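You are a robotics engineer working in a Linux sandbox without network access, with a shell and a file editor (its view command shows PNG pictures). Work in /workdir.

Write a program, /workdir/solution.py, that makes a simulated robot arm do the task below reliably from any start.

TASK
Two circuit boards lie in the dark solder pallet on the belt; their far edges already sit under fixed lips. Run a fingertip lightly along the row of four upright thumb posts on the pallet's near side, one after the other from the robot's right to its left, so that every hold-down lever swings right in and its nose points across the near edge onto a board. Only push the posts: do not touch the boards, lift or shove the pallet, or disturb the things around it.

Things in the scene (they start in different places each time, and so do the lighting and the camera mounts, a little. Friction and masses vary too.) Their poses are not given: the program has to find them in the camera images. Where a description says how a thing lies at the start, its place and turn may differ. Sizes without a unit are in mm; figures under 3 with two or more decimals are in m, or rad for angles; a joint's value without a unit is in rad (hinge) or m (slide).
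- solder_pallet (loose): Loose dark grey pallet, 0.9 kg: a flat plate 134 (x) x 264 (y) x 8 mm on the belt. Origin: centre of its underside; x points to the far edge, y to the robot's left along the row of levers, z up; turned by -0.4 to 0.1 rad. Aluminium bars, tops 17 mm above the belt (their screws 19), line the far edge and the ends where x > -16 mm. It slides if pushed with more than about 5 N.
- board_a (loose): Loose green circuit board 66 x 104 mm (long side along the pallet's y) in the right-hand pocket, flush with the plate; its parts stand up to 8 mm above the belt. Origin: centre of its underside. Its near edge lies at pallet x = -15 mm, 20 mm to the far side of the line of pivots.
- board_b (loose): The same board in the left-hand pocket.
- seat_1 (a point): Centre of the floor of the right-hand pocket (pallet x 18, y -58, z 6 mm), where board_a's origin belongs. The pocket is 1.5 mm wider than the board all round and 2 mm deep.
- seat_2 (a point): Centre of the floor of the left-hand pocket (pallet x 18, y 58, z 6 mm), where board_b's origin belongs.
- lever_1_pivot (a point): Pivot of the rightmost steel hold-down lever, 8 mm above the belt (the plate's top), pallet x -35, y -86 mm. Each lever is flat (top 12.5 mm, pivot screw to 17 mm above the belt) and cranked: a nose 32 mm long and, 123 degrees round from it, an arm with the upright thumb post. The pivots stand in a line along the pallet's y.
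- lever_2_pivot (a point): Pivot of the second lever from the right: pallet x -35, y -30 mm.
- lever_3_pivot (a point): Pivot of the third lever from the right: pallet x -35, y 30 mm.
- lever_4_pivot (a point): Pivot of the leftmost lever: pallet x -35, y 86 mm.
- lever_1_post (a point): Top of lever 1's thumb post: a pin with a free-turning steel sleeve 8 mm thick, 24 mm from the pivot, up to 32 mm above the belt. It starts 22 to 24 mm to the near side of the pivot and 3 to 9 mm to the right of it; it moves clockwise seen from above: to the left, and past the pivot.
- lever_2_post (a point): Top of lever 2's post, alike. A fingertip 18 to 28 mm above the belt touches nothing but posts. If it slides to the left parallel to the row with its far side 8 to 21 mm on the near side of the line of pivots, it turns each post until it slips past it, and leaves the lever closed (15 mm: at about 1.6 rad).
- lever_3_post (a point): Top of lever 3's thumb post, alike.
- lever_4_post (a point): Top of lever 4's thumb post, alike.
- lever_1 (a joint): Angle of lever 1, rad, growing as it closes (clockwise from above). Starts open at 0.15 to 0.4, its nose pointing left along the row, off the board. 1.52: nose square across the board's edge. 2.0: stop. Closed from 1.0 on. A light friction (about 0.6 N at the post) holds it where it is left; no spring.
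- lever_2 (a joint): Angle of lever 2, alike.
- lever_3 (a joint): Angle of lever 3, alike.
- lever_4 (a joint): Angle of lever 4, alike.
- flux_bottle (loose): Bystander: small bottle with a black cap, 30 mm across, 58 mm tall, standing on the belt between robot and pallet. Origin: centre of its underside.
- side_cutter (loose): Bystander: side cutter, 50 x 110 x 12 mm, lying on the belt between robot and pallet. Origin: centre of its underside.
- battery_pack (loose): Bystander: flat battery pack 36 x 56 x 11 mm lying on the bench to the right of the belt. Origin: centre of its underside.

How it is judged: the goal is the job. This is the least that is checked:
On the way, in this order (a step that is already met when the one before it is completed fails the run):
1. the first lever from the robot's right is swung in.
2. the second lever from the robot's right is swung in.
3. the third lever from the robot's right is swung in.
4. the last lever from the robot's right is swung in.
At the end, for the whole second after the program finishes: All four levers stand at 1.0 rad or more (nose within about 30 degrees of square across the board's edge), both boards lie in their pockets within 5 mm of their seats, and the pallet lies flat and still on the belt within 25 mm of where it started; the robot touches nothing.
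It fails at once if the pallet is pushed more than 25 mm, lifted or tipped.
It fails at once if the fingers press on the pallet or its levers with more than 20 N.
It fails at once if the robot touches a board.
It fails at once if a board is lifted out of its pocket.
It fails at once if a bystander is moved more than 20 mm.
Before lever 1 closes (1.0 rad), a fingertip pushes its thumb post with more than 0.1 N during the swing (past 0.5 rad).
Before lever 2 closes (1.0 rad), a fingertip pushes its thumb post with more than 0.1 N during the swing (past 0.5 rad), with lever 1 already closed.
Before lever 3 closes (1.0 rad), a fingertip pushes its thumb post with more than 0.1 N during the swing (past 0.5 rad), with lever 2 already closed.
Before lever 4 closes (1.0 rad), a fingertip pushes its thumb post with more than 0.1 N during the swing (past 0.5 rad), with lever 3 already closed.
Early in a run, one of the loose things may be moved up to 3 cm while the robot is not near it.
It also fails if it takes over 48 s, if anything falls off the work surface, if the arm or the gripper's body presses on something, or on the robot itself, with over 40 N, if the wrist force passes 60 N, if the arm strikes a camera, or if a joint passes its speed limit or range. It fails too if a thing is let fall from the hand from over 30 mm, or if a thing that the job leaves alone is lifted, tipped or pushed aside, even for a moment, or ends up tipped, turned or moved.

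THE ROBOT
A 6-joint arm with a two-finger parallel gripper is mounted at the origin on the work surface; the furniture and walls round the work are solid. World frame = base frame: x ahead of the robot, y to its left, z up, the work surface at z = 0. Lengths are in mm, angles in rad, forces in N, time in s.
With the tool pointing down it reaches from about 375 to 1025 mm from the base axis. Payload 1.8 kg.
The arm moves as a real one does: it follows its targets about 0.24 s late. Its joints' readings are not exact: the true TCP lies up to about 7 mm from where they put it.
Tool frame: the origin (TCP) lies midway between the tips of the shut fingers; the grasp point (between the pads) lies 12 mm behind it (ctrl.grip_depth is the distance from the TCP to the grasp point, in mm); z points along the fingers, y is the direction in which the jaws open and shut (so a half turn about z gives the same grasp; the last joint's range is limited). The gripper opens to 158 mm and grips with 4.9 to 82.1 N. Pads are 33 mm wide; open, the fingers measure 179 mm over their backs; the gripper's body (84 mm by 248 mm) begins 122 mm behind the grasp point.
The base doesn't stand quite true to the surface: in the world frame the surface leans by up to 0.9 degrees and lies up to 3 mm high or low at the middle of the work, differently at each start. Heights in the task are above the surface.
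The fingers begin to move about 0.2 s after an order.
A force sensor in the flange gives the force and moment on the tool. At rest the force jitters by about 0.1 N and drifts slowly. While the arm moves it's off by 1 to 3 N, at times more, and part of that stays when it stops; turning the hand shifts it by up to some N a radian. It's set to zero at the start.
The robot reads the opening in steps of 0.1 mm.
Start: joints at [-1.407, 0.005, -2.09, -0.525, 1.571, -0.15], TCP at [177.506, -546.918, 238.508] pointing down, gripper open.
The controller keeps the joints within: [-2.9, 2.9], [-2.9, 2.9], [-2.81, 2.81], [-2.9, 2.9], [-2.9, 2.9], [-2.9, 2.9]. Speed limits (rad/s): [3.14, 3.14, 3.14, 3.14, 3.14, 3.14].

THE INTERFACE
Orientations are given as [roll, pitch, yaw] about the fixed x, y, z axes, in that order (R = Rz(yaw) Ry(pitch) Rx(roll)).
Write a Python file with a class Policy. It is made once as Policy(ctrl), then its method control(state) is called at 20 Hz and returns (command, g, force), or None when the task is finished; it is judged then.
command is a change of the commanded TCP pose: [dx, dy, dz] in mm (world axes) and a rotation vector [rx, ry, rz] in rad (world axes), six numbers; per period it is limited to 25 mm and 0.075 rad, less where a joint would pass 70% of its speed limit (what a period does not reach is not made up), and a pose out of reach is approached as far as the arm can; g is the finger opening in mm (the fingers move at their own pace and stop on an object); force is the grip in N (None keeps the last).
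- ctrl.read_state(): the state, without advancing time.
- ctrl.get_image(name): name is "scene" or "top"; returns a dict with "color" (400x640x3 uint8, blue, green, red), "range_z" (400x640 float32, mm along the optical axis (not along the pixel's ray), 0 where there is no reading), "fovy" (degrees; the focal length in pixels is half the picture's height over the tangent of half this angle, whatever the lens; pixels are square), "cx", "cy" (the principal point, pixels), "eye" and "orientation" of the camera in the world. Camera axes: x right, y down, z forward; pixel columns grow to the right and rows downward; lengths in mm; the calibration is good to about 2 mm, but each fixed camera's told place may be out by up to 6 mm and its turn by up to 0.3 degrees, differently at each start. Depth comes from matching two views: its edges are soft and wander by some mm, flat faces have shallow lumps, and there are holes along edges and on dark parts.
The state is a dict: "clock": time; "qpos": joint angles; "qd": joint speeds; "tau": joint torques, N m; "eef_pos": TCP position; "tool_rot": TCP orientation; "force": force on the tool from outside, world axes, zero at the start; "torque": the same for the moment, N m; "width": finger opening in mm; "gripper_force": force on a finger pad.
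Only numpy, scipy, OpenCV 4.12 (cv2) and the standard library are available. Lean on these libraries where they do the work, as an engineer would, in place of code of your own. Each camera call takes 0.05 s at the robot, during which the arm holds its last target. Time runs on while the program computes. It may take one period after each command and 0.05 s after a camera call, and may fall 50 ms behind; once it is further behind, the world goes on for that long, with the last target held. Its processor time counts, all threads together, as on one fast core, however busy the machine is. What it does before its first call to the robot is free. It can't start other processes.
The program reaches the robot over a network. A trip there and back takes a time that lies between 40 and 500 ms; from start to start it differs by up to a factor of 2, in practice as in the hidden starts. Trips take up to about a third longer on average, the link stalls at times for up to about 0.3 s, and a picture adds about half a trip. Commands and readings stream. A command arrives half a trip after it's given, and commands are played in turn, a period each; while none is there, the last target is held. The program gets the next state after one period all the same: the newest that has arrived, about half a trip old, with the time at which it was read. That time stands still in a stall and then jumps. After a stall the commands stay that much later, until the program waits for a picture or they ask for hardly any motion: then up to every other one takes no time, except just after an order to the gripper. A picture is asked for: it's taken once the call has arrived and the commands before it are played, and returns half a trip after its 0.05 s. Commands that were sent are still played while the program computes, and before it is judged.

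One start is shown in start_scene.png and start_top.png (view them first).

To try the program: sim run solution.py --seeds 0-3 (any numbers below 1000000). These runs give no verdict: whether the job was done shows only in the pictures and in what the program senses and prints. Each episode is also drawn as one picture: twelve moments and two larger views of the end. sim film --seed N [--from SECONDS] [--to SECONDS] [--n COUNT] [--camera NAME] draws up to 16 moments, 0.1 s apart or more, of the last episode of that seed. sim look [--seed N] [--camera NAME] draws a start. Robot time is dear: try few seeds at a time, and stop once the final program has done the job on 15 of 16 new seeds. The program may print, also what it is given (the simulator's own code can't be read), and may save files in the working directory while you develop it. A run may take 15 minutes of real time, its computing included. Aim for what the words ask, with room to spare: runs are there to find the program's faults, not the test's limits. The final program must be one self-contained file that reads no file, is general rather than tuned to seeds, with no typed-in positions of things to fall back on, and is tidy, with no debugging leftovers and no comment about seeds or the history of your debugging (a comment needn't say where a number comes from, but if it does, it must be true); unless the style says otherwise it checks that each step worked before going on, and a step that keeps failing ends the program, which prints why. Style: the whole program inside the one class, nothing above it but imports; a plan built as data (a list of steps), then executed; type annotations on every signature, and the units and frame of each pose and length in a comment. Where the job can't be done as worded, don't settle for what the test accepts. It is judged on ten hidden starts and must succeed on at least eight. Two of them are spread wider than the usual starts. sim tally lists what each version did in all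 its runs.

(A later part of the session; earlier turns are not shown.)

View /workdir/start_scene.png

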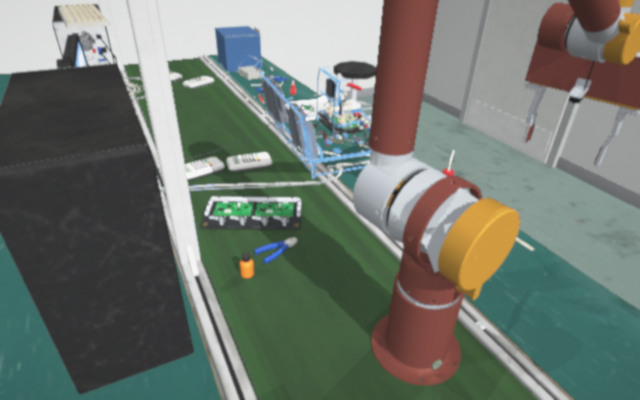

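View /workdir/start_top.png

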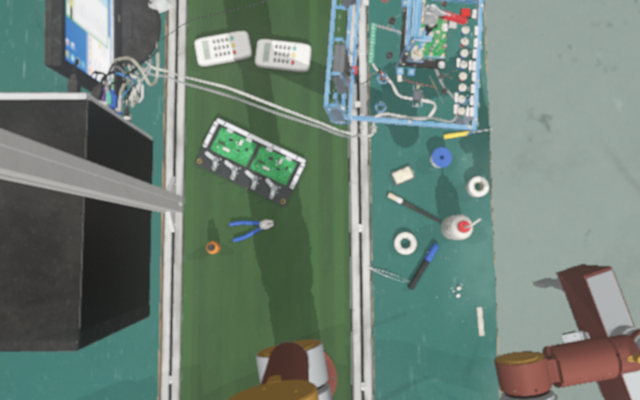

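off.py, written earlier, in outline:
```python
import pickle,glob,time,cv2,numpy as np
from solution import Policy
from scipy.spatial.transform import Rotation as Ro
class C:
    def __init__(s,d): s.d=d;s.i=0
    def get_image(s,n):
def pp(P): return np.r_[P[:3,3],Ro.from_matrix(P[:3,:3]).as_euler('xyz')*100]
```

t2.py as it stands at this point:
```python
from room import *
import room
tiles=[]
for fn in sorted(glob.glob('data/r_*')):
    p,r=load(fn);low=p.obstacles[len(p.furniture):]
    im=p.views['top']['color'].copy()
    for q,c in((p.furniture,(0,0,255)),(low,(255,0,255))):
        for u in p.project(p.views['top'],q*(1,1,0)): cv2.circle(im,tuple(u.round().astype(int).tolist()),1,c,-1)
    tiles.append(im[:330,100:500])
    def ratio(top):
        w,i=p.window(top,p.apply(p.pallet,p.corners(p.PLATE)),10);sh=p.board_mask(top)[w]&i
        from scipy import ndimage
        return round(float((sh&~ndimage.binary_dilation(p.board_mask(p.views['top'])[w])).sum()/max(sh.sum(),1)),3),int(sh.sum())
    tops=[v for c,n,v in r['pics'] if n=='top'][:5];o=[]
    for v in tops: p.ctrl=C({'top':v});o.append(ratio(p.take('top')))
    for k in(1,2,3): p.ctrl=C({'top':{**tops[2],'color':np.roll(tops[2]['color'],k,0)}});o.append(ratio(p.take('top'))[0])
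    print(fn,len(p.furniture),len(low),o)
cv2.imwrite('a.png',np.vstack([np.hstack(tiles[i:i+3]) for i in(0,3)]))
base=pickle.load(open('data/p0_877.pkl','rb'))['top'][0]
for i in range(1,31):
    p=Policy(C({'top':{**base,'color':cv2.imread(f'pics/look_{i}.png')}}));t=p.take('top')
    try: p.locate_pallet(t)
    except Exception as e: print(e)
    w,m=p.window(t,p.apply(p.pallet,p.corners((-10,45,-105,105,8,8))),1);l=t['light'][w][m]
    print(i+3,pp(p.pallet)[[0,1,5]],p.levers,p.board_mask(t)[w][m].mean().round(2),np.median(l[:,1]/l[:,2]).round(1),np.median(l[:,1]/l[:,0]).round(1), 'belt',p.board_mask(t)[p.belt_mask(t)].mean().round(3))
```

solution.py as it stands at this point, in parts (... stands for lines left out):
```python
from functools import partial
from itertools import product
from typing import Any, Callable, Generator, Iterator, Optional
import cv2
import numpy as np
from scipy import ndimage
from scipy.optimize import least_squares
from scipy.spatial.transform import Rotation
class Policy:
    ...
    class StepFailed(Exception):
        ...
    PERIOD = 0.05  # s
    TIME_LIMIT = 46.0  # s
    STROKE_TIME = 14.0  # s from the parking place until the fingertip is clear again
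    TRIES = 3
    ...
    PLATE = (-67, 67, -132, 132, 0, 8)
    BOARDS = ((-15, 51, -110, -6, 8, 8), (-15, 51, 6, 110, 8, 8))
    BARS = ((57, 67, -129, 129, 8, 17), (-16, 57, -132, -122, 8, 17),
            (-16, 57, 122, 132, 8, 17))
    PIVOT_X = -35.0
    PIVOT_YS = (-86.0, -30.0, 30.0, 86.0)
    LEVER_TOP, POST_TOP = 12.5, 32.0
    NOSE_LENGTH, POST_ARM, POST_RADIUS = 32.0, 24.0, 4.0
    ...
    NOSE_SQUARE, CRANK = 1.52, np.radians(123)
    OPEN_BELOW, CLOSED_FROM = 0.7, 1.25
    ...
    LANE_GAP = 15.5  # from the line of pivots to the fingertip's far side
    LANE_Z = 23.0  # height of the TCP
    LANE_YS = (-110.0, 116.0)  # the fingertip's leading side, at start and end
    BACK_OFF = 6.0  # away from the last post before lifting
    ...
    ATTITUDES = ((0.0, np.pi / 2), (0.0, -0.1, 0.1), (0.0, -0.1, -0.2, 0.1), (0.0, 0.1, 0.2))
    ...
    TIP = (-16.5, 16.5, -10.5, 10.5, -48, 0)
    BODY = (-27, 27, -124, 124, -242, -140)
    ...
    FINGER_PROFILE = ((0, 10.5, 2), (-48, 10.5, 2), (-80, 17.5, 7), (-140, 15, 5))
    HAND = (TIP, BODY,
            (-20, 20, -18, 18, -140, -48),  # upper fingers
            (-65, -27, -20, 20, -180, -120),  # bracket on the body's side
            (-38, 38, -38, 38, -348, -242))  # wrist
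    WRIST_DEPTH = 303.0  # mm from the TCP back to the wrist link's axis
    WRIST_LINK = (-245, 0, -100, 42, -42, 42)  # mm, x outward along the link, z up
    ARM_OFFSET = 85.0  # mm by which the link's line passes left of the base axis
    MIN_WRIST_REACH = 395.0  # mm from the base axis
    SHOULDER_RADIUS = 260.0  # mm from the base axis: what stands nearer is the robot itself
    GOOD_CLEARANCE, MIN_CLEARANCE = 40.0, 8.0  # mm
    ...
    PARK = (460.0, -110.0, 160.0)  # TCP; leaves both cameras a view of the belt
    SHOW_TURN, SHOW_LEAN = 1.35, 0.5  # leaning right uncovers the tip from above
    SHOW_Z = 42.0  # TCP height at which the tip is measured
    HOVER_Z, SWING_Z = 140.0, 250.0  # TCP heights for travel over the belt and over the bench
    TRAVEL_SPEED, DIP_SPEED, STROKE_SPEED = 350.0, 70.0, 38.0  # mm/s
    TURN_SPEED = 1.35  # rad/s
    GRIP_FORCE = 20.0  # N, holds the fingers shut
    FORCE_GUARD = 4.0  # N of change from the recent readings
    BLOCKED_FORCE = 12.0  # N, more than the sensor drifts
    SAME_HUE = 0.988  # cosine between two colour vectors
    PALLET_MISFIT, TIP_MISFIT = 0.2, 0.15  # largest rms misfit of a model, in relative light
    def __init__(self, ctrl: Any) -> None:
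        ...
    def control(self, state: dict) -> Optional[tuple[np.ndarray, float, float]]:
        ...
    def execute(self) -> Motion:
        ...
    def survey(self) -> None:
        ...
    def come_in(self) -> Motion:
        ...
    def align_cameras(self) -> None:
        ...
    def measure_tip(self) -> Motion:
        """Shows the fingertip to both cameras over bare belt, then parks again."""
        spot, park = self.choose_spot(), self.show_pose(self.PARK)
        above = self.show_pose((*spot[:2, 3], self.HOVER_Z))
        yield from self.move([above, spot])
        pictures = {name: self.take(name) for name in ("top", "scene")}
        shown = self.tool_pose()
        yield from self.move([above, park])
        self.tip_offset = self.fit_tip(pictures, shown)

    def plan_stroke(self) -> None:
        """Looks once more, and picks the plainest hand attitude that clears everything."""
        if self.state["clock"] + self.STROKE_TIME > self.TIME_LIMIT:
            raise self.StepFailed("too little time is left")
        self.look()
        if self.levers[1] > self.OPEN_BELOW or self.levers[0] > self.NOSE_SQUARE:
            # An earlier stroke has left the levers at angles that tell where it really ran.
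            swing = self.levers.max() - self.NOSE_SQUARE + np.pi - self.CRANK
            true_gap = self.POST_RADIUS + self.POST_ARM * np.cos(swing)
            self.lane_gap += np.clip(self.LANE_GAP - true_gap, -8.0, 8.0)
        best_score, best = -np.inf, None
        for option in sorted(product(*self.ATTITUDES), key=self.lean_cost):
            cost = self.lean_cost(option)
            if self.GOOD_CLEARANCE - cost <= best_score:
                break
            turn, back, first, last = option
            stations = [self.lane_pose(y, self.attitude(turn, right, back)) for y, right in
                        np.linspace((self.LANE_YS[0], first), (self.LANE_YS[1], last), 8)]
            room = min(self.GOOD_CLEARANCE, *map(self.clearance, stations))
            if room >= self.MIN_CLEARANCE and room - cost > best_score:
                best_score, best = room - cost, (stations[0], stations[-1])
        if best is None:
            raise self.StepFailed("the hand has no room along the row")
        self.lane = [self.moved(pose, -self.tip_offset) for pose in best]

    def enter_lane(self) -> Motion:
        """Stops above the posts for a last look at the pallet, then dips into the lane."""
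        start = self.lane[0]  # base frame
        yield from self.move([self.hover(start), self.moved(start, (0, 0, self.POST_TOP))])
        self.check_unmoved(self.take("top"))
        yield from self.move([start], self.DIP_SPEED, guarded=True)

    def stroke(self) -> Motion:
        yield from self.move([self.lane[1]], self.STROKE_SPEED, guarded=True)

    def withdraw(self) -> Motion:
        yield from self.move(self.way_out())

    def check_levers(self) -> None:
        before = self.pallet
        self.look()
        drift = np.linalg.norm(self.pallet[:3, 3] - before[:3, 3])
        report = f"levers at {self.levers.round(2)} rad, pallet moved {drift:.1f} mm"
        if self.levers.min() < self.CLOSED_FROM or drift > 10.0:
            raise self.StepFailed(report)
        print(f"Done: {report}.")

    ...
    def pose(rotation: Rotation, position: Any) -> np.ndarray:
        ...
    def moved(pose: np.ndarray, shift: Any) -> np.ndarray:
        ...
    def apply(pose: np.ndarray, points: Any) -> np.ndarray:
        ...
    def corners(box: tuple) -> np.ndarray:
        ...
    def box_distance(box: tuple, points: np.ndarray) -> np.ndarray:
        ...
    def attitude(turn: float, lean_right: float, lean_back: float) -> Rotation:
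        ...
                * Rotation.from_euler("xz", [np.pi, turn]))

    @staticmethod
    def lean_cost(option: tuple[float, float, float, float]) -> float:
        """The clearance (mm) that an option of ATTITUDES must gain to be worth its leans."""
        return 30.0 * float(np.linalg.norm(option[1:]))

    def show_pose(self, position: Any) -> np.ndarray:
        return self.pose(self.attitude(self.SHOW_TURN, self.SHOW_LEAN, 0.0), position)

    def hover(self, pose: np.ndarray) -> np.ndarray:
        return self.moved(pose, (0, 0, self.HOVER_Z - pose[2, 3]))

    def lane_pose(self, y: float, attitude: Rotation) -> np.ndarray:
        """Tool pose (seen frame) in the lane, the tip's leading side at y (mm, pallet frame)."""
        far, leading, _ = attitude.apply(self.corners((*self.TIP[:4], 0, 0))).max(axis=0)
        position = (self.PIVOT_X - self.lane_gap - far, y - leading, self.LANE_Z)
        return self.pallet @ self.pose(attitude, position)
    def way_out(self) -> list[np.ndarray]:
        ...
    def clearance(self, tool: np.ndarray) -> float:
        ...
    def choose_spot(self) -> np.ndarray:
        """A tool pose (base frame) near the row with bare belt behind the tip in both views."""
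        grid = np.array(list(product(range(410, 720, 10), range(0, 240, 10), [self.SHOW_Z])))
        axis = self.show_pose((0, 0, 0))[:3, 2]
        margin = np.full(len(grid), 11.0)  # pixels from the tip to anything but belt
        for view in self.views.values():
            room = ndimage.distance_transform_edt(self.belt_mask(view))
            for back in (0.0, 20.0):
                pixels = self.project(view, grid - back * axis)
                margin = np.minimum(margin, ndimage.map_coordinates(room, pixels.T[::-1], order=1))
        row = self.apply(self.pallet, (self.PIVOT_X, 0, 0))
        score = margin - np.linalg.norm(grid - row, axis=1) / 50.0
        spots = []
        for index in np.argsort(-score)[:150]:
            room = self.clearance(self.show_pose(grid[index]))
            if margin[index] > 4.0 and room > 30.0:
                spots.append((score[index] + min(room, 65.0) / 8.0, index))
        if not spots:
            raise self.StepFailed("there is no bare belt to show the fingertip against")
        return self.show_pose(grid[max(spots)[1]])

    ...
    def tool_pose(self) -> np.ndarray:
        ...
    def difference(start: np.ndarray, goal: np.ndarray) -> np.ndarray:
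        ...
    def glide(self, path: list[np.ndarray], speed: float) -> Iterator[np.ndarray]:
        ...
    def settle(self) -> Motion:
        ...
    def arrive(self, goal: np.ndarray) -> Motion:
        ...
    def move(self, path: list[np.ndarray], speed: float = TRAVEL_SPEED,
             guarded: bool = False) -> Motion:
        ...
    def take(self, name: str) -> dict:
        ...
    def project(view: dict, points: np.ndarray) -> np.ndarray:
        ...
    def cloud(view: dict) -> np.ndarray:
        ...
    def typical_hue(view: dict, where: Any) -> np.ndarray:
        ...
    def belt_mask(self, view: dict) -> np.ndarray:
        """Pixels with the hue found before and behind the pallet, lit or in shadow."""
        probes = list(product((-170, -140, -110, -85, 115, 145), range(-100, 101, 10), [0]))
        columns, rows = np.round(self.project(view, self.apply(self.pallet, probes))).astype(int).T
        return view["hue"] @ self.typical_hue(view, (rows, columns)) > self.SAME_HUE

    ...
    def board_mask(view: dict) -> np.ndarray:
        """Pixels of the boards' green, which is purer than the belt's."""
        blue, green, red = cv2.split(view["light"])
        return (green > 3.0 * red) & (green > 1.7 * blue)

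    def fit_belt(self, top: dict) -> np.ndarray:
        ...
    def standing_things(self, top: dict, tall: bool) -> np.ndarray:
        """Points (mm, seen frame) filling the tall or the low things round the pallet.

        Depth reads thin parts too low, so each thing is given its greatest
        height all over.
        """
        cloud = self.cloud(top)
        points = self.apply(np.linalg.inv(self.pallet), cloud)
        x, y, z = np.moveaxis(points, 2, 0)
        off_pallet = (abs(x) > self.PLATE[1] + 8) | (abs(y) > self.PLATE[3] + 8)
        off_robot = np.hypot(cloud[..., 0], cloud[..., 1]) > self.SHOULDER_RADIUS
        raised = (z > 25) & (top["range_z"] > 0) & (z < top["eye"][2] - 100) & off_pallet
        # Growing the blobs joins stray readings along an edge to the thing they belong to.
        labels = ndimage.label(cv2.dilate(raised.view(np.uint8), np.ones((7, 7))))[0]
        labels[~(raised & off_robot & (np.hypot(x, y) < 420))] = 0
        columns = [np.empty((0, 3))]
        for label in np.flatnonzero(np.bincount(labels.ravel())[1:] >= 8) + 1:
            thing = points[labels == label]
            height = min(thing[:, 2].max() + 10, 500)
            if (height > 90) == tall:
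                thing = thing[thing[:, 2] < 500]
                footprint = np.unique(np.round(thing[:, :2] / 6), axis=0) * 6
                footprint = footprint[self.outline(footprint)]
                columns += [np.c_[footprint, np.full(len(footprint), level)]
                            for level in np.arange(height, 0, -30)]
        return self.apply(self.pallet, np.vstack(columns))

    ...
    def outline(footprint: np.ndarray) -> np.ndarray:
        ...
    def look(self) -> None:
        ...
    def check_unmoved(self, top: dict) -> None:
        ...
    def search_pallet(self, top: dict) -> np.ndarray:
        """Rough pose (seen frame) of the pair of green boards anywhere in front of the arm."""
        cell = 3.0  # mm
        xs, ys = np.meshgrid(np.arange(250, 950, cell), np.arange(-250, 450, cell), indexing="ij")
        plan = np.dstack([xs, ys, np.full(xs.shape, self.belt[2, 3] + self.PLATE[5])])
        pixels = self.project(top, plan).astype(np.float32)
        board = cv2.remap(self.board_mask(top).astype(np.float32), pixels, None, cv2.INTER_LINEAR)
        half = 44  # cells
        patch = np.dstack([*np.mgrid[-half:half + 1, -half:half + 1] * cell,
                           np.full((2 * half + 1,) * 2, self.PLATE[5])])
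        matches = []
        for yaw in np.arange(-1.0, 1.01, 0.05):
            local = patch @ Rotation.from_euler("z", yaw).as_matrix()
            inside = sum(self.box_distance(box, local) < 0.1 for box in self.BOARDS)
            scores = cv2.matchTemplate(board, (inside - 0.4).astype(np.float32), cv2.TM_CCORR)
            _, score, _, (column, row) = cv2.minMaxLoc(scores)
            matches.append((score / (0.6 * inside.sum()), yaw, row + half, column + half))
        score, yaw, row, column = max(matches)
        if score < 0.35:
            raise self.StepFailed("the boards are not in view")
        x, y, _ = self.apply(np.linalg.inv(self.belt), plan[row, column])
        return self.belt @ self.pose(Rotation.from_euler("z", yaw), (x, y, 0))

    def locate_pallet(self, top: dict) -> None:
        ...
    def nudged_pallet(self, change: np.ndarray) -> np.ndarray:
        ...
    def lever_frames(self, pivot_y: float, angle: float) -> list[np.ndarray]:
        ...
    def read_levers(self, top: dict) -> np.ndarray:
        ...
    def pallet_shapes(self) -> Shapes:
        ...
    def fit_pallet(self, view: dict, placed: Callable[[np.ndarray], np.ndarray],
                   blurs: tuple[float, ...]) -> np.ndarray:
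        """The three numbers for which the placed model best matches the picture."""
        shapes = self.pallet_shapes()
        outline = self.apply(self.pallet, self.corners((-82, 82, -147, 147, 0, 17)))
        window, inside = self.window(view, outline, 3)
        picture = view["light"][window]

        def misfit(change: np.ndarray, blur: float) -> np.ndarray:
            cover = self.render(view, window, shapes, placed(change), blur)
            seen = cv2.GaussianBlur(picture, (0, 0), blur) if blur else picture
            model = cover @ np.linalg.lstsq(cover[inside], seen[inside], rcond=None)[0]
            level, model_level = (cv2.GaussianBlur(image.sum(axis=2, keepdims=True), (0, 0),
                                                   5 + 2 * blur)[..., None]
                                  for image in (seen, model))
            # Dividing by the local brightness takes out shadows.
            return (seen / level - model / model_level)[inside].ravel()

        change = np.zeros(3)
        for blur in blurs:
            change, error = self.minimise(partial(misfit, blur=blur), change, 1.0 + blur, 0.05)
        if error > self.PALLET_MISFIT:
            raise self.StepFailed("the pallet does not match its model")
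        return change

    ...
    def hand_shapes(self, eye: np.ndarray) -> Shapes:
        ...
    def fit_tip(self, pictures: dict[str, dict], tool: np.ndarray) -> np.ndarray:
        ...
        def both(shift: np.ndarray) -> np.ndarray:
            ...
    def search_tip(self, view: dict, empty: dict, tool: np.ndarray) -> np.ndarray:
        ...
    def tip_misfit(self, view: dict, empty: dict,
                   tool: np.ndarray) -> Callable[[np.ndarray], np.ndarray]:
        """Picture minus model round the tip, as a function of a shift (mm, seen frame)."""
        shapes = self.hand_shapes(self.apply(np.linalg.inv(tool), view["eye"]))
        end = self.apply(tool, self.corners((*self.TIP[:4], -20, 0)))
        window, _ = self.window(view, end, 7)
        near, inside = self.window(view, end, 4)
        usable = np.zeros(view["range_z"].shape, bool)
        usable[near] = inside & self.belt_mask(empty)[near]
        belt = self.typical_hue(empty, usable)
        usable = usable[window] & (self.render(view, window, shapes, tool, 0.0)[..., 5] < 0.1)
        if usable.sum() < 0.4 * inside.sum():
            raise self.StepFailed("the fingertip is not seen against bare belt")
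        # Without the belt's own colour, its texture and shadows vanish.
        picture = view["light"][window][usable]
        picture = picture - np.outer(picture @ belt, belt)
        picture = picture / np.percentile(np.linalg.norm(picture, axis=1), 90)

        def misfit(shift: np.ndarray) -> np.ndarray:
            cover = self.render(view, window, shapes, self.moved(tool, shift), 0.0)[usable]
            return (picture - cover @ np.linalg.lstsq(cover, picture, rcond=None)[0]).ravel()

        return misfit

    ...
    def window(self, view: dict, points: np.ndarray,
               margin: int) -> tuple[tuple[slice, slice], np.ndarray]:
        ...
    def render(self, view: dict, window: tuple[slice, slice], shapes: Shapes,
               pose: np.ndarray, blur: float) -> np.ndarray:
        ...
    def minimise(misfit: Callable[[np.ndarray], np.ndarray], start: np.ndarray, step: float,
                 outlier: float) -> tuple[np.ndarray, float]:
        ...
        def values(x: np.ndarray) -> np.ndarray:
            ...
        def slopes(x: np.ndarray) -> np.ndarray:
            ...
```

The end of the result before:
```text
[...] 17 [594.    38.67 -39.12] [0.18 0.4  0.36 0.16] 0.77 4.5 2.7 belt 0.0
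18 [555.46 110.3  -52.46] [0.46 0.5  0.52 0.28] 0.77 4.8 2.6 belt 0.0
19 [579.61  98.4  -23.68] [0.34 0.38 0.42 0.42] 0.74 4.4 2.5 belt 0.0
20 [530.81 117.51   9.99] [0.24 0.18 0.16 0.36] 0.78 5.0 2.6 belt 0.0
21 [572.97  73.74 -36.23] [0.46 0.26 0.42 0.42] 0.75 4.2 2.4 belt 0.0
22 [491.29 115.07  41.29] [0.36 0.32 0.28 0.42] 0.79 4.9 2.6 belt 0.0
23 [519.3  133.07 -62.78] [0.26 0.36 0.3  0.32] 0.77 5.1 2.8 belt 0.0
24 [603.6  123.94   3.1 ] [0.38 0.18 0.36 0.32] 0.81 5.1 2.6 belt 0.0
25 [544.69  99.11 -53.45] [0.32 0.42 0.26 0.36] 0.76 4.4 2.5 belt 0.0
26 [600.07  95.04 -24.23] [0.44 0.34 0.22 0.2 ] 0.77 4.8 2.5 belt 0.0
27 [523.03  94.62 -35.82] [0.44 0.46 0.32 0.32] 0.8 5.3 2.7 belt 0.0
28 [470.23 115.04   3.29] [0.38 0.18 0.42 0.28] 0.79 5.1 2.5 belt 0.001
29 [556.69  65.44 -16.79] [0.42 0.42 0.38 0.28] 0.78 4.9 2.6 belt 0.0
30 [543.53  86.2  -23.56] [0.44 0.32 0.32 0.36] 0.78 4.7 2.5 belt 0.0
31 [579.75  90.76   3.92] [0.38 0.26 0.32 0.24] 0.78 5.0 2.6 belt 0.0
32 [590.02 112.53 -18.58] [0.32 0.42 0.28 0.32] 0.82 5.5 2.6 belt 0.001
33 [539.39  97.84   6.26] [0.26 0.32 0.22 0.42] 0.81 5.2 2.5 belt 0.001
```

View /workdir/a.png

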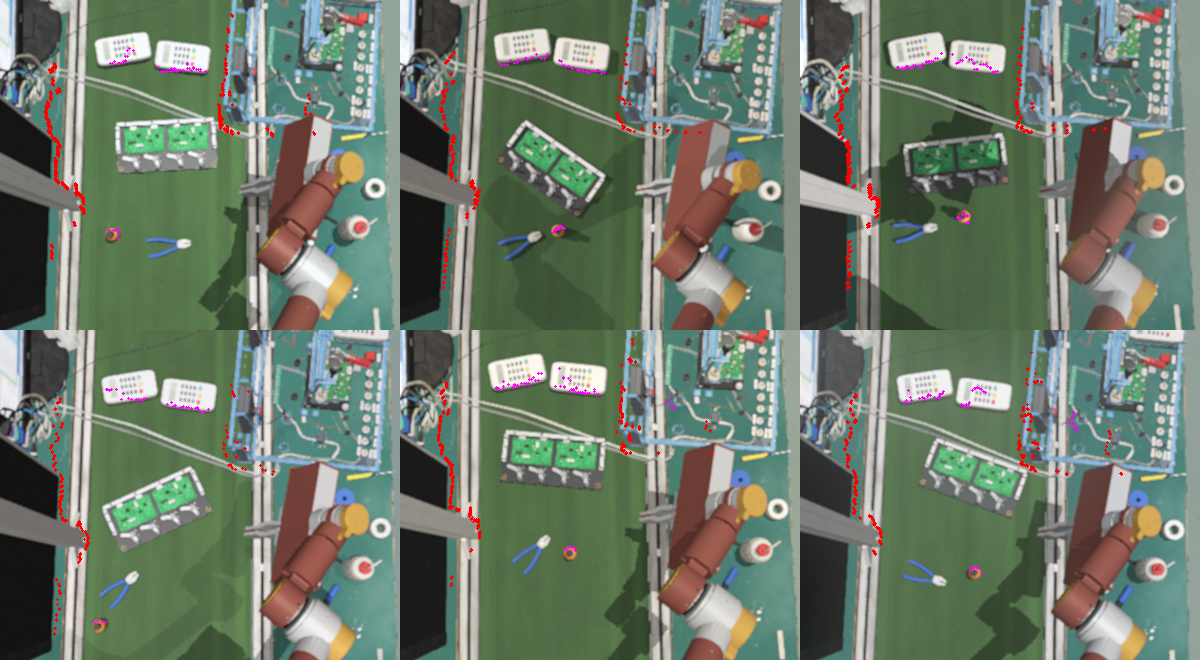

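```bash
cd /workdir; python3 - <<'E'
from off import *
base=pickle.load(open('data/p0_877.pkl','rb'))['top'][0];o=[]
for i in range(1,31):
    p=Policy(C({'top':{**base,'color':cv2.imread(f'pics/look_{i}.png')}}));t=p.take('top');p.pallet=p.search_pallet(t)
    l=t['light'][60:300,190:340][p.belt_mask(t)[60:300,190:340]];o.append(np.percentile(l[:,1]/l[:,2],[50,99]))
print(np.min(o,0),np.max(o,0))
E
cat solution.py wrap.txt | sed 's/return super().fit_tip(pictures,tool)/return super().fit_tip(pictures,tool)+[7,0,0]/' > dev.py; sim run dev.py --seeds 7
```

```text
[1.76 1.93] [2.1  2.28]
seed 7: ran (47.44 s, 0.98 s of it while the program computed)
  peaks (forces smoothed over 0.04 s; joint_speed as a share of its limit): {'wrist_N': 2.79, 'joint_speed': 0.56}
  printed:
      0.2 survey the ben: pallet [640.11  95.15   9.41] rpy [ 1.86 -1.24 -5.01] lev [0.3 0.3 0.3 0.3] err None
      5.1 shut the finge: 
      5.9 find the palle: pallet [641.16  95.62   9.43] rpy [ 1.84 -1.28 -2.85] lev [0.22 0.24 0.26 0.28] err None shift [ 8.71 -1.34  5.14]
     11.4 measure the fi: at [440.13  39.79  42.48] offset [3.87 3.29 1.82] None
     12.0 plan the strok: pallet [641.14  95.59   9.43] rpy [ 1.84 -1.27 -2.86] lev [0.22 0.26 0.26 0.28] err None att [array([ 0., -0.]), array([ 0., -0.])] jaw 0 room 38
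     16.8 lower the fing: maxF 0.9 q [-0.21  0.42 -2.3  -1.16  1.59 -0.18]
     23.7 stroke the pos: maxF 1.8 q [ 0.18  0.46 -2.2  -1.11  1.59  0.21]
     28.0 withdraw: 
    Could not see the levers closed: levers at [1.08 1.14 1.12 1.1 ] rad, pallet moved 0.1 mm.
     29.3 plan the strok: pallet [641.11  95.5    9.43] rpy [ 1.83 -1.28 -2.74] lev [1.08 1.14 1.12 1.1 ] err None att [array([ 0.1, -0. ]), array([ 0.1, -0. ])] jaw 0 room 42
     34.2 lower the fing: maxF 1.4 q [-0.22  0.46 -2.36 -1.35  1.61 -0.19]
     41.1 stroke the pos: maxF 1.6 q [ 0.19  0.49 -2.26 -1.29  1.56  0.22]
     45.6 withdraw: 
    Done: levers at [1.6  1.58 1.56 1.54] rad, pallet moved 0.0 mm.
     46.0 see the levers: 
    /workdir/data/r_330.30.pkl
seed 7 drawn, picture: /workdir/pics/film_15_7.png
1 run
```

```bash
cd /workdir; python3 - <<'E'
s=open('solution.py').read()
def rep(a,b):
    global s
    assert s.count(a)==1,(a,s.count(a)); s=s.replace(a,b)
rep("green > 3.0 * red","green > 2.8 * red")
rep("        grid = np.array(list(product(range(410","        # Candidate places of the TCP: mm, base frame.\n        grid = np.array(list(product(range(410")
rep("        probes = list(product(","        # Points on the belt: mm, pallet frame.\n        probes = list(product(")
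rep("    def hover(self, pose: np.ndarray) -> np.ndarray:\n",'    def hover(self, pose: np.ndarray) -> np.ndarray:\n        """The tool pose (base frame) raised to the travel height."""\n')
rep("    def show_pose(self, position: Any) -> np.ndarray:\n",'    def show_pose(self, position: Any) -> np.ndarray:\n        """The tool leant for the cameras, its TCP at a position (mm, base frame)."""\n')
rep("        x, y, z = np.moveaxis(points, 2, 0)\n","        x, y, z = np.moveaxis(points, 2, 0)  # mm, pallet frame\n")
rep("        outline = self.apply(self.pallet, self.corners((-82","        # The plate and 15 mm of belt round it: mm, seen frame.\n        outline = self.apply(self.pallet, self.corners((-82")
rep("        end = self.apply(tool, self.corners((*self.TIP[:4], -20, 0)))","        end = self.apply(tool, self.corners((*self.TIP[:4], -20, 0)))  # mm, seen frame")
rep("self.pallet[:3, 3] - before[:3, 3])\n        report","self.pallet[:3, 3] - before[:3, 3])  # mm, seen frame\n        report")
rep("self.POST_ARM * np.cos(swing)\n","self.POST_ARM * np.cos(swing)  # mm, pallet frame\n")
rep("        spot, park = self.choose_spot(), self.show_pose(self.PARK)\n        above = self.show_pose((*spot[:2, 3], self.HOVER_Z))\n","        spot, park = self.choose_spot(), self.show_pose(self.PARK)  # base frame\n        above = self.hover(spot)\n")
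rep("        shown = self.tool_pose()\n","        shown = self.tool_pose()  # base frame\n")
rep("        plan = np.dstack([xs, ys, np.full(xs.shape, self.belt[2, 3] + self.PLATE[5])])\n","        # Points at the boards' height: mm, seen frame.\n        plan = np.dstack([xs, ys, np.full(xs.shape, self.belt[2, 3] + self.PLATE[5])])\n")
rep("    def check_levers(self) -> None:\n",'    def check_levers(self) -> None:\n        """Reads the levers from above, and that the pallet has stayed in its place."""\n')
rep("    def stroke(self) -> Motion:\n",'    def stroke(self) -> Motion:\n        """Slides along the lane from the robot\'s right to its left."""\n')
open('solution.py','w').write(s)
E
awk 'length>100' solution.py; grep -n "dbg\|lambda\|seed" solution.py; sed -n 296,470p solution.py; sim run solution.py --seeds 1000-1007
```

```text
        heading = np.arctan2(wrist[1], wrist[0]) - np.arcsin(self.ARM_OFFSET / reach)
        link = self.pose(Rotation.from_euler("z", heading), wrist)
        in_tool = self.apply(np.linalg.inv(tool), self.obstacles)
        in_link = self.apply(np.linalg.inv(link), self.obstacles)
        parts = [(box, in_tool) for box in self.HAND] + [(self.WRIST_LINK, in_link)]
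        return min(self.box_distance(box, points).min(initial=np.inf) for box, points in parts)

    def choose_spot(self) -> np.ndarray:
        """A tool pose (base frame) near the row with bare belt behind the tip in both views."""
        # Candidate places of the TCP: mm, base frame.
        grid = np.array(list(product(range(410, 720, 10), range(0, 240, 10), [self.SHOW_Z])))
        axis = self.show_pose((0, 0, 0))[:3, 2]
        margin = np.full(len(grid), 11.0)  # pixels from the tip to anything but belt
        for view in self.views.values():
            room = ndimage.distance_transform_edt(self.belt_mask(view))
            for back in (0.0, 20.0):
                pixels = self.project(view, grid - back * axis)
                margin = np.minimum(margin, ndimage.map_coordinates(room, pixels.T[::-1], order=1))
        row = self.apply(self.pallet, (self.PIVOT_X, 0, 0))
        score = margin - np.linalg.norm(grid - row, axis=1) / 50.0
        spots = []
        for index in np.argsort(-score)[:150]:
            room = self.clearance(self.show_pose(grid[index]))
            if margin[index] > 4.0 and room > 30.0:
                spots.append((score[index] + min(room, 65.0) / 8.0, index))
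        if not spots:
            raise self.StepFailed("there is no bare belt to show the fingertip against")
        return self.show_pose(grid[max(spots)[1]])

    # ----------------------------------------------------------------- motion

    def tool_pose(self) -> np.ndarray:
        """The tool's pose by the latest readings, base frame."""
        return self.pose(Rotation.from_euler("xyz", self.state["tool_rot"]), self.state["eef_pos"])

    @staticmethod
    def difference(start: np.ndarray, goal: np.ndarray) -> np.ndarray:
        """Shift (mm) and rotation vector (rad) from one pose to another, base axes."""
        turn = Rotation.from_matrix(goal[:3, :3] @ start[:3, :3].T).as_rotvec()
        return np.r_[goal[:3, 3] - start[:3, 3], turn]

    def glide(self, path: list[np.ndarray], speed: float) -> Iterator[np.ndarray]:
        """Commands for straight legs (mm/s) from rest, each with soft ends."""
        for start, goal in zip([self.tool_pose(), *path], path):
            change = self.difference(start, goal)
            duration = max(np.linalg.norm(change[:3]) / speed,
                           np.linalg.norm(change[3:]) / self.TURN_SPEED)
            shares = np.convolve(np.ones(int(duration / self.PERIOD) + 1), np.hanning(9)[1:-1])
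            yield from np.outer(shares / shares.sum(), change)

    def settle(self) -> Motion:
        """Waits until the commands have been played and the arm is at rest."""
        history: list[dict] = []
        while True:
            yield np.zeros(6)
            history.append(self.state)
            if len(history) >= 10:
                then = history[-4]
                elapsed = self.state["clock"] - then["clock"]
                travel = np.linalg.norm(self.state["eef_pos"] - then["eef_pos"])
                if elapsed > 0.1 and travel < 1.5 * elapsed:
                    return

    def arrive(self, goal: np.ndarray) -> Motion:
        """Comes to rest at the goal (base frame), making up what the arm fell short."""
        for _ in range(self.TRIES):
            yield from self.settle()
            error = self.difference(self.tool_pose(), goal)
            if np.linalg.norm(error[:3]) < 1.0 and np.linalg.norm(error[3:]) < 0.01:
                return
            blocked = np.linalg.norm(self.state["force"]) > self.BLOCKED_FORCE
            if blocked or np.linalg.norm(error[:3]) > 30.0:
                break
            yield from self.glide([goal], self.DIP_SPEED)
        raise self.StepFailed(f"the arm is {np.linalg.norm(error[:3]):.0f} mm off its goal")

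    def move(self, path: list[np.ndarray], speed: float = TRAVEL_SPEED,
             guarded: bool = False) -> Motion:
        """Follows the path (base frame); if guarded, backs up on a lasting force."""
        forces, sent = [self.state["force"]] * 30, []
        for command in self.glide(path, speed):
            yield command
            sent.append(command)
            forces.append(self.state["force"])
            push = np.linalg.norm(np.median(forces[-3:], axis=0) - np.median(forces[-30:], axis=0))
            if guarded and push > self.FORCE_GUARD:
                yield from -np.array(sent[:-13:-1])
                raise self.StepFailed(f"the fingertip met {push:.1f} N")
        yield from self.arrive(path[-1])

    # ---------------------------------------------------------------- cameras

    def take(self, name: str) -> dict:
        """A picture, with its colours in linear light and its camera in the seen frame."""
        view = dict(self.ctrl.get_image(name))
        view["light"] = cv2.LUT(view["color"], np.linspace(0, 1, 256, dtype=np.float32) ** 2.2)
        view["hue"] = view["light"] / (np.linalg.norm(view["light"], axis=2, keepdims=True) + 1e-6)
        view["focal"] = view["color"].shape[0] / 2 / np.tan(np.radians(view["fovy"]) / 2)
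        view["axes"] = Rotation.from_euler("xyz", view["orientation"]).as_matrix()
        if name == "scene":
            view["eye"] = view["eye"] + self.scene_shift
        return view

    @staticmethod
    def project(view: dict, points: np.ndarray) -> np.ndarray:
        """Pixels (column, row) of points (mm, seen frame)."""
        local = (points - view["eye"]) @ view["axes"]
        return local[..., :2] / local[..., 2:] * view["focal"] + (view["cx"], view["cy"])

    @staticmethod
    def cloud(view: dict) -> np.ndarray:
        """The point (mm, seen frame) of every pixel; the camera's own where there is none."""
        depth = cv2.medianBlur(view["range_z"], 3)
        rows, columns = np.indices(depth.shape)
        rays = np.dstack([(columns - view["cx"]) / view["focal"],
                          (rows - view["cy"]) / view["focal"], np.ones(depth.shape)])
        return (rays * depth[..., None]) @ view["axes"].T + view["eye"]

    @staticmethod
    def typical_hue(view: dict, where: Any) -> np.ndarray:
        """Median unit colour vector of some pixels."""
        hue = np.median(view["hue"][where], axis=0)
        return hue / np.linalg.norm(hue)

    def belt_mask(self, view: dict) -> np.ndarray:
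        """Pixels with the hue found before and behind the pallet, lit or in shadow."""
        # Points on the belt: mm, pallet frame.
        probes = list(product((-170, -140, -110, -85, 115, 145), range(-100, 101, 10), [0]))
        columns, rows = np.round(self.project(view, self.apply(self.pallet, probes))).astype(int).T
        return view["hue"] @ self.typical_hue(view, (rows, columns)) > self.SAME_HUE

    @staticmethod
    def board_mask(view: dict) -> np.ndarray:
        """Pixels of the boards' green, which is purer than the belt's."""
        blue, green, red = cv2.split(view["light"])
        return (green > 2.8 * red) & (green > 1.7 * blue)

    def fit_belt(self, top: dict) -> np.ndarray:
        """Pose (seen frame) of the belt's plane round the pallet."""
        points = self.cloud(top)[self.belt_mask(top)][::5] - self.pallet[:3, 3]
        points = points[(np.linalg.norm(points, axis=1) < 260) & (abs(points[:, 2]) < 35)]
        if len(points) < 500:
            raise self.StepFailed("too little of the belt is in view")
        line = np.linalg.lstsq(np.c_[points[:, :2], np.ones(len(points))], points[:, 2],
                               rcond=None)[0]
        return self.pose(Rotation.from_rotvec([line[1], -line[0], 0]),
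                         self.pallet[:3, 3] + (0, 0, line[2]))

    def standing_things(self, top: dict, tall: bool) -> np.ndarray:
        """Points (mm, seen frame) filling the tall or the low things round the pallet.

        Depth reads thin parts too low, so each thing is given its greatest
        height all over.
        """
        cloud = self.cloud(top)
        points = self.apply(np.linalg.inv(self.pallet), cloud)
        x, y, z = np.moveaxis(points, 2, 0)  # mm, pallet frame
        off_pallet = (abs(x) > self.PLATE[1] + 8) | (abs(y) > self.PLATE[3] + 8)
        off_robot = np.hypot(cloud[..., 0], cloud[..., 1]) > self.SHOULDER_RADIUS
        raised = (z > 25) & (top["range_z"] > 0) & (z < top["eye"][2] - 100) & off_pallet
        # Growing the blobs joins stray readings along an edge to the thing they belong to.
        labels = ndimage.label(cv2.dilate(raised.view(np.uint8), np.ones((7, 7))))[0]
        labels[~(raised & off_robot & (np.hypot(x, y) < 420))] = 0
        columns = [np.empty((0, 3))]
        for label in np.flatnonzero(np.bincount(labels.ravel())[1:] >= 8) + 1:
            thing = points[labels == label]
            height = min(thing[:, 2].max() + 10, 500)
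            if (height > 90) == tall:
                thing = thing[thing[:, 2] < 500]
                footprint = np.unique(np.round(thing[:, :2] / 6), axis=0) * 6
                footprint = footprint[self.outline(footprint)]
                columns += [np.c_[footprint, np.full(len(footprint), level)]
                            for level in np.arange(height, 0, -30)]
        return self.apply(self.pallet, np.vstack(columns))

seed 1000: ran (29.22 s, 0.74 s of it while the program computed)
  peaks (forces smoothed over 0.04 s; joint_speed as a share of its limit): {'wrist_N': 3.44, 'joint_speed': 0.35}
  printed:
    Done: levers at [1.62 1.6  1.6  1.6 ] rad, pallet moved 0.4 mm.
seed 1001: ran (30.77 s, 1.07 s of it while the program computed)
  peaks (forces smoothed over 0.04 s; joint_speed as a share of its limit): {'wrist_N': 2.79, 'joint_speed': 0.35}
  printed:
    Done: levers at [1.58 1.56 1.6  1.6 ] rad, pallet moved 0.1 mm.
seed 1002: ran (29.54 s, 1.02 s of it while the program computed)
  peaks (forces smoothed over 0.04 s; joint_speed as a share of its limit): {'wrist_N': 3.45, 'joint_speed': 0.58}
  printed:
    Done: levers at [1.56 1.52 1.5  1.44] rad, pallet moved 0.3 mm.
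seed 1003: ran (30.07 s, 0.97 s of it while the program computed)
  peaks (forces smoothed over 0.04 s; joint_speed as a share of its limit): {'wrist_N': 2.58, 'joint_speed': 0.37}
  printed:
    Done: levers at [1.64 1.62 1.62 1.6 ] rad, pallet moved 0.2 mm.
seed 1004: ran (31.81 s, 1.02 s of it while the program computed)
  peaks (forces smoothed over 0.04 s; joint_speed as a share of its limit): {'wrist_N': 2.82, 'joint_speed': 0.54}
  printed:
    Done: levers at [1.58 1.58 1.58 1.58] rad, pallet moved 0.2 mm.
seed 1005: ran (28.84 s, 0.64 s of it while the program computed)
  peaks (forces smoothed over 0.04 s; joint_speed as a share of its limit): {'wrist_N': 2.38, 'joint_speed': 0.35}
  printed:
    Done: levers at [1.62 1.56 1.6  1.56] rad, pallet moved 0.3 mm.
seed 1006: ran (31.36 s, 0.73 s of it while the program computed)
  peaks (forces smoothed over 0.04 s; joint_speed as a share of its limit): {'wrist_N': 2.77, 'joint_speed': 0.56}
  printed:
    Done: levers at [1.62 1.58 1.58 1.54] rad, pallet moved 0.1 mm.
seed 1007: ran (29.84 s, 0.84 s of it while the program computed)
  peaks (forces smoothed over 0.04 s; joint_speed as a share of its limit): {'wrist_N': 2.55, 'joint_speed': 0.35}
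  printed:
    Done: levers at [1.58 1.6  1.58 1.54] rad, pallet moved 0.3 mm.
seed 1000 drawn, picture: /workdir/pics/film_23_1000.png
seed 1001 drawn, picture: /workdir/pics/film_23_1001.png
seed 1002 drawn, picture: /workdir/pics/film_23_1002.png
seed 1003 drawn, picture: /workdir/pics/film_23_1003.png
seed 1004 drawn, picture: /workdir/pics/film_23_1004.png
seed 1005 drawn, picture: /workdir/pics/film_23_1005.png
seed 1006 drawn, picture: /workdir/pics/film_23_1006.png
seed 1007 drawn, picture: /workdir/pics/film_23_1007.png
8 run
```

```bash
cd /workdir; sim run solution.py --seeds 1008-1015 | grep -v drawn; sim tally; sim film --seed 1002 --from 16 --to 24 --n 12 --camera scene
python3 - <<'E'
import cv2,glob,numpy as np
t=[]
for s in range(1000,1016):
    a=cv2.imread(glob.glob(f'pics/film_*_{s}.png')[0] if s!=1002 else 'pics/film_23_1002.png')[750:970,150:380]
    a=cv2.resize(a,None,fx=2.1,fy=2.1,interpolation=cv2.INTER_CUBIC);cv2.putText(a,str(s),(5,450),0,.8,(0,255,255),2);t.append(a)
cv2.imwrite('a.png',np.vstack([np.hstack(t[i:i+4]) for i in range(0,16,4)]))
E
```

View /workdir/a.png

```text
seed 1008: ran (30.34 s, 0.81 s of it while the program computed)
  peaks (forces smoothed over 0.04 s; joint_speed as a share of its limit): {'wrist_N': 3.57, 'joint_speed': 0.56}
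  printed:
    Done: levers at [1.58 1.56 1.56 1.52] rad, pallet moved 0.1 mm.
seed 1009: ran (29.59 s, 0.78 s of it while the program computed)
  peaks (forces smoothed over 0.04 s; joint_speed as a share of its limit): {'wrist_N': 3.3, 'joint_speed': 0.37}
  printed:
    Done: levers at [1.6  1.62 1.64 1.62] rad, pallet moved 0.4 mm.
seed 1010: ran (29.42 s, 1.1 s of it while the program computed)
  peaks (forces smoothed over 0.04 s; joint_speed as a share of its limit): {'wrist_N': 3.21, 'joint_speed': 0.35}
  printed:
    Done: levers at [1.6  1.58 1.6  1.58] rad, pallet moved 0.0 mm.
seed 1011: ran (29.87 s, 0.98 s of it while the program computed)
  peaks (forces smoothed over 0.04 s; joint_speed as a share of its limit): {'wrist_N': 2.78, 'joint_speed': 0.35}
  printed:
    Done: levers at [1.6  1.58 1.56 1.54] rad, pallet moved 0.3 mm.
seed 1012: ran (28.82 s, 0.81 s of it while the program computed)
  peaks (forces smoothed over 0.04 s; joint_speed as a share of its limit): {'wrist_N': 2.58, 'joint_speed': 0.35}
  printed:
    Done: levers at [1.68 1.66 1.64 1.64] rad, pallet moved 0.2 mm.
seed 1013: ran (29.05 s, 0.8 s of it while the program computed)
  peaks (forces smoothed over 0.04 s; joint_speed as a share of its limit): {'wrist_N': 2.88, 'joint_speed': 0.35}
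  printed:
    Done: levers at [1.6 1.6 1.6 1.6] rad, pallet moved 0.2 mm.
seed 1014: ran (29.95 s, 0.52 s of it while the program computed)
  peaks (forces smoothed over 0.04 s; joint_speed as a share of its limit): {'wrist_N': 2.88, 'joint_speed': 0.58}
  printed:
    Done: levers at [1.56 1.56 1.58 1.56] rad, pallet moved 0.2 mm.
seed 1015: ran (30.91 s, 0.72 s of it while the program computed)
  peaks (forces smoothed over 0.04 s; joint_speed as a share of its limit): {'wrist_N': 2.91, 'joint_speed': 0.55}
  printed:
    Done: levers at [1.64 1.62 1.62 1.58] rad, pallet moved 0.2 mm.
8 run
version 1, probe.py: 4 runs, on seeds 0-3; peak wrist force 2 N, highest fall 0 mm, largest shift of a thing to be left alone 0 mm
version 2, probe2.py: 1 runs, on seeds 1; peak wrist force 47 N, highest fall 0 mm, largest shift of a thing to be left alone 0 mm
version 3, dev.py: 1 runs, on seeds 1; peak wrist force 3 N, highest fall 0 mm, largest shift of a thing to be left alone 0 mm
version 4, dev.py: 4 runs, on seeds 20-23; peak wrist force 12 N, highest fall 0 mm, largest shift of a thing to be left alone 0 mm
version 5, dev.py: 4 runs, on seeds 8,21,23,31; peak wrist force 60 N, highest fall 0 mm, largest shift of a thing to be left alone 15 mm
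version 6, dev.py: 1 runs, on seeds 7; peak wrist force 3 N, highest fall 0 mm, largest shift of a thing to be left alone 0 mm
version 7, solution.py as it stands: 16 runs, on seeds 1000-1015; peak wrist force 4 N, highest fall 0 mm, largest shift of a thing to be left alone 0 mm
picture: /workdir/pics/part_0_1002.png
```

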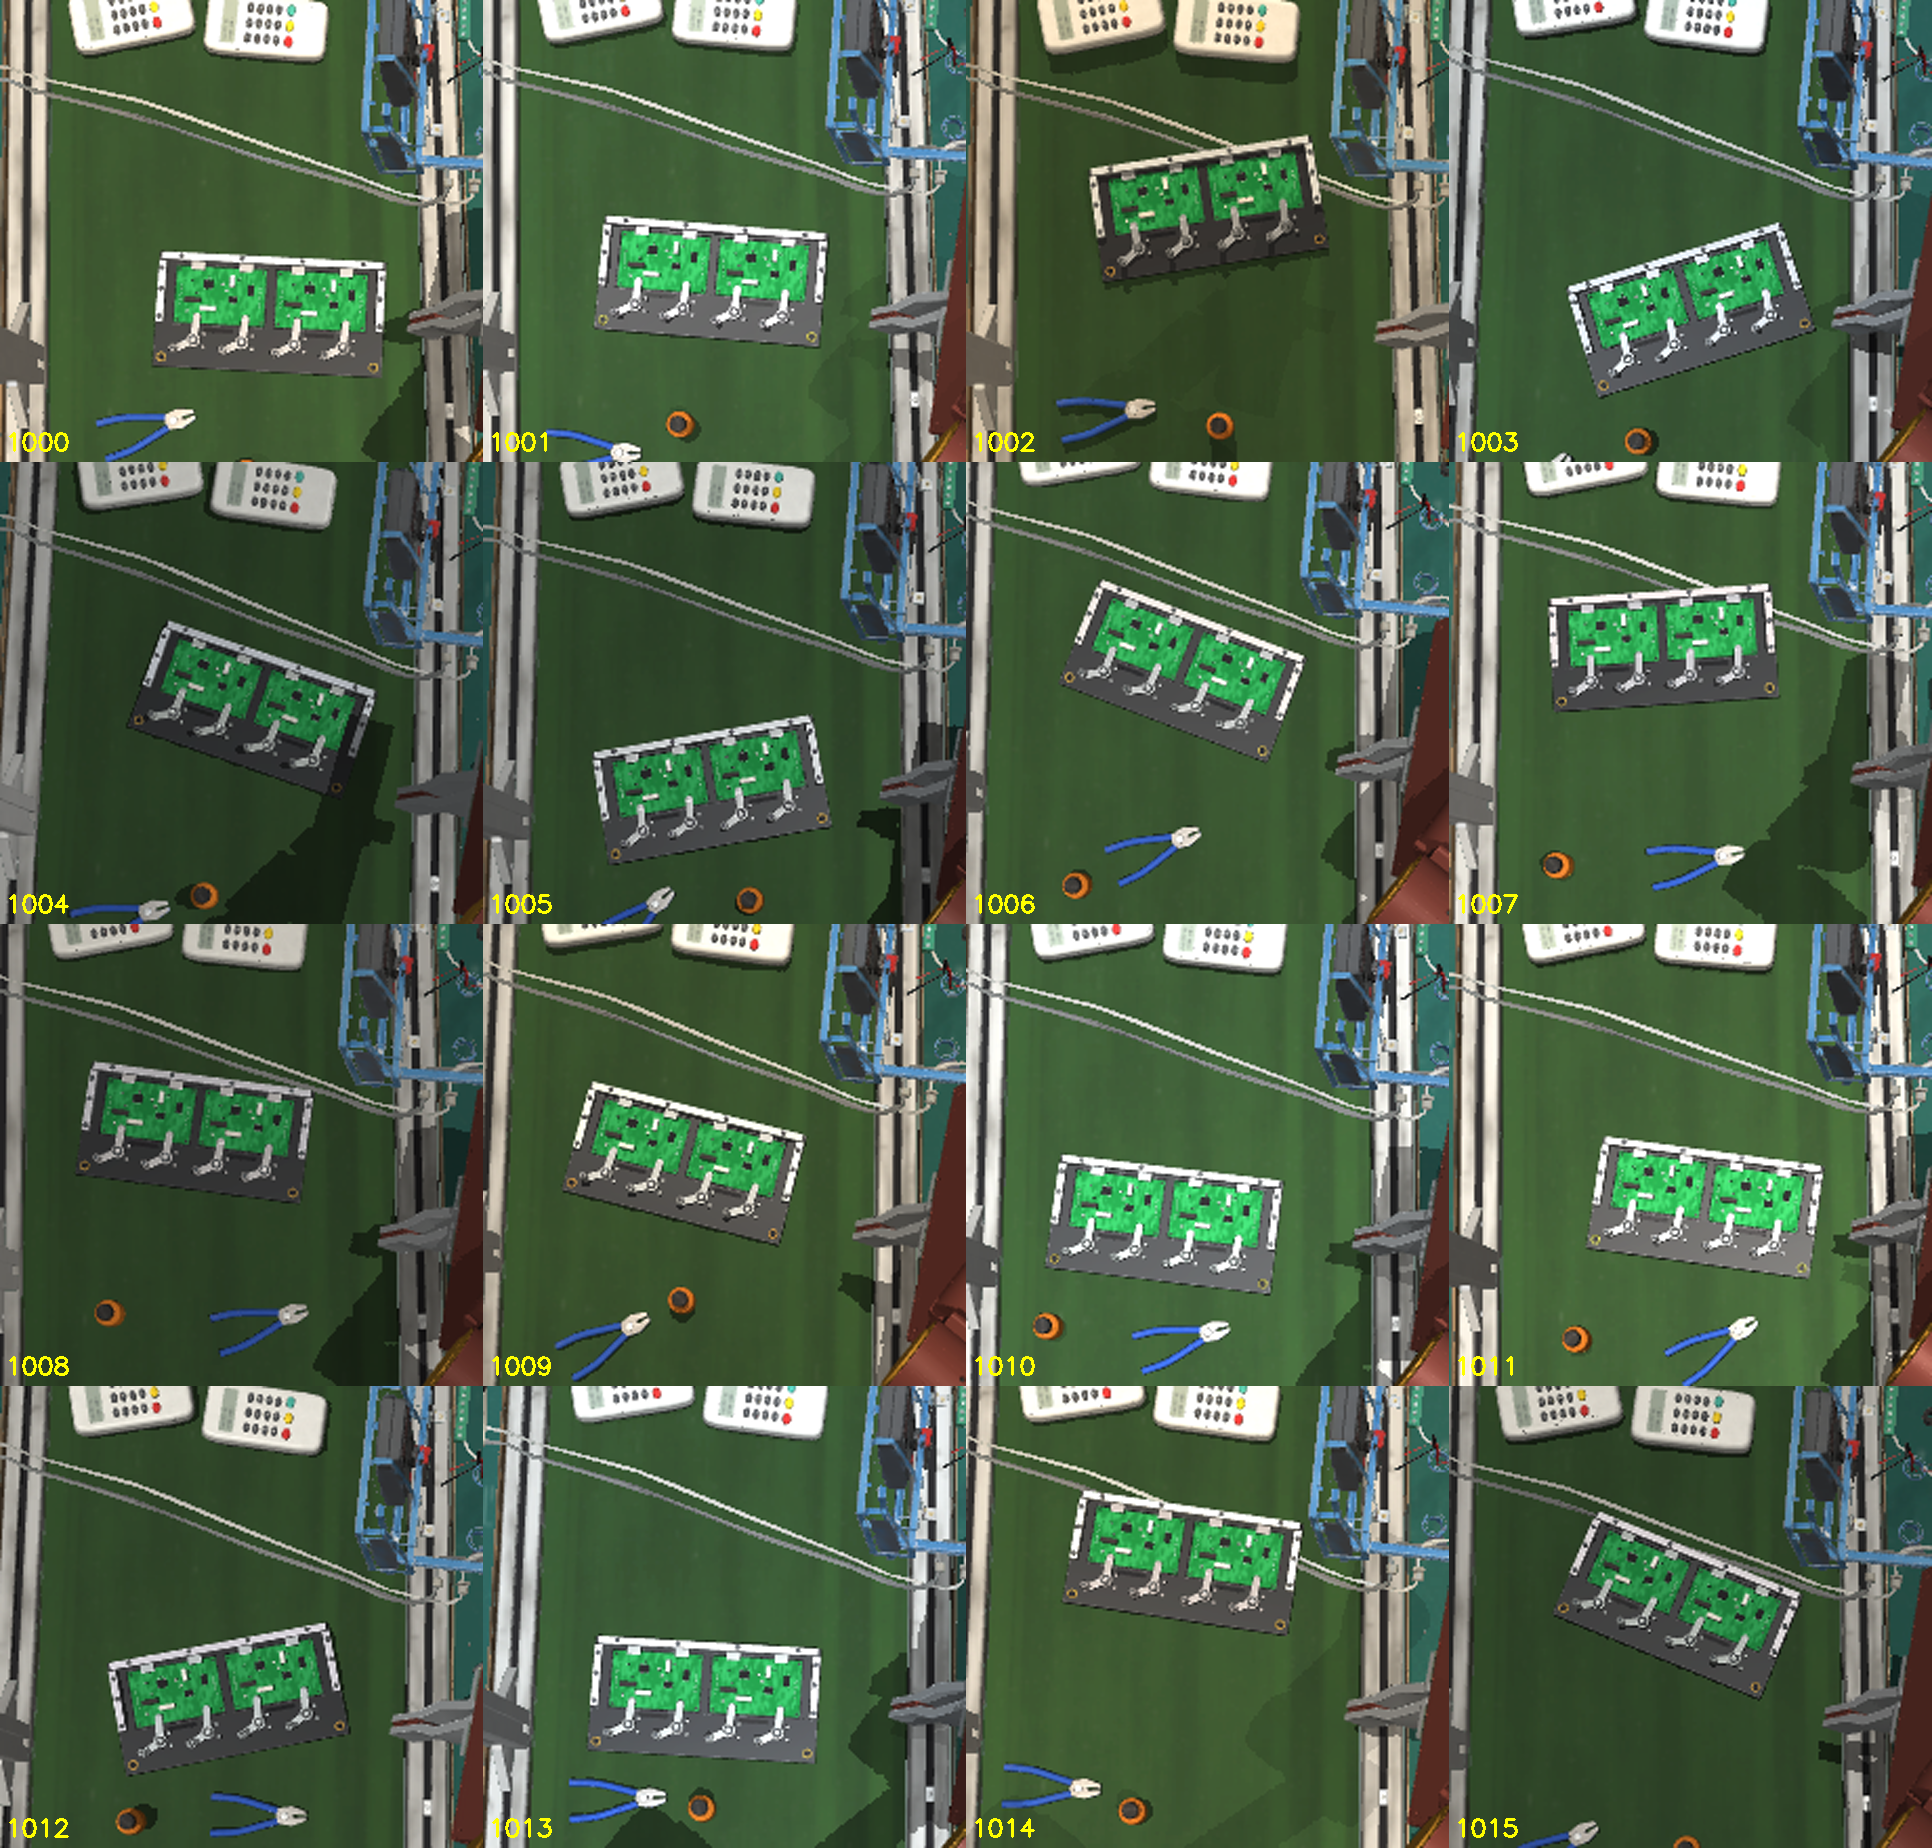

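View /workdir/pics/part_0_1002.png

```bash
cd /workdir; mkdir -p dev && mv probe*.py v*.py off.py tipv.py room.py m.py t2.py dev.py wrap.txt a.png b.png top.png scene.png data dev/; rm -rf __pycache__; ls; sim tally | tail -1
```

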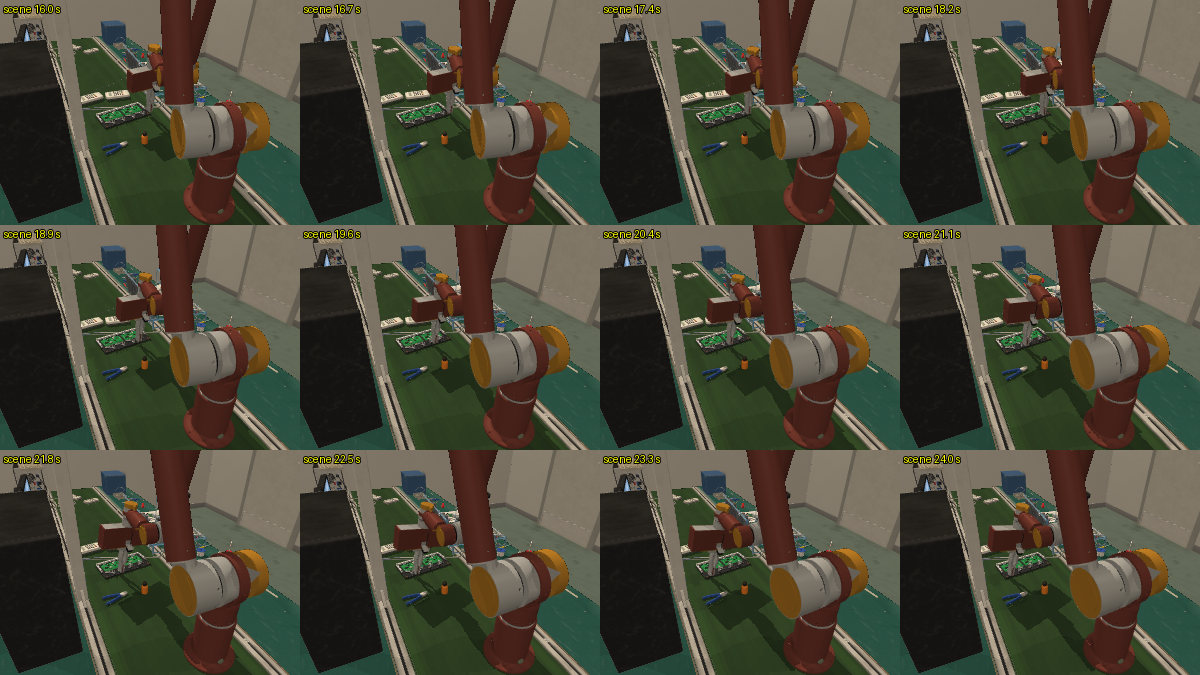

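```text
dev
pics
solution.py
start_scene.png
start_top.png
version 7, solution.py as it stands: 16 runs, on seeds 1000-1015; peak wrist force 4 N, highest fall 0 mm, largest shift of a thing to be left alone 0 mm
```

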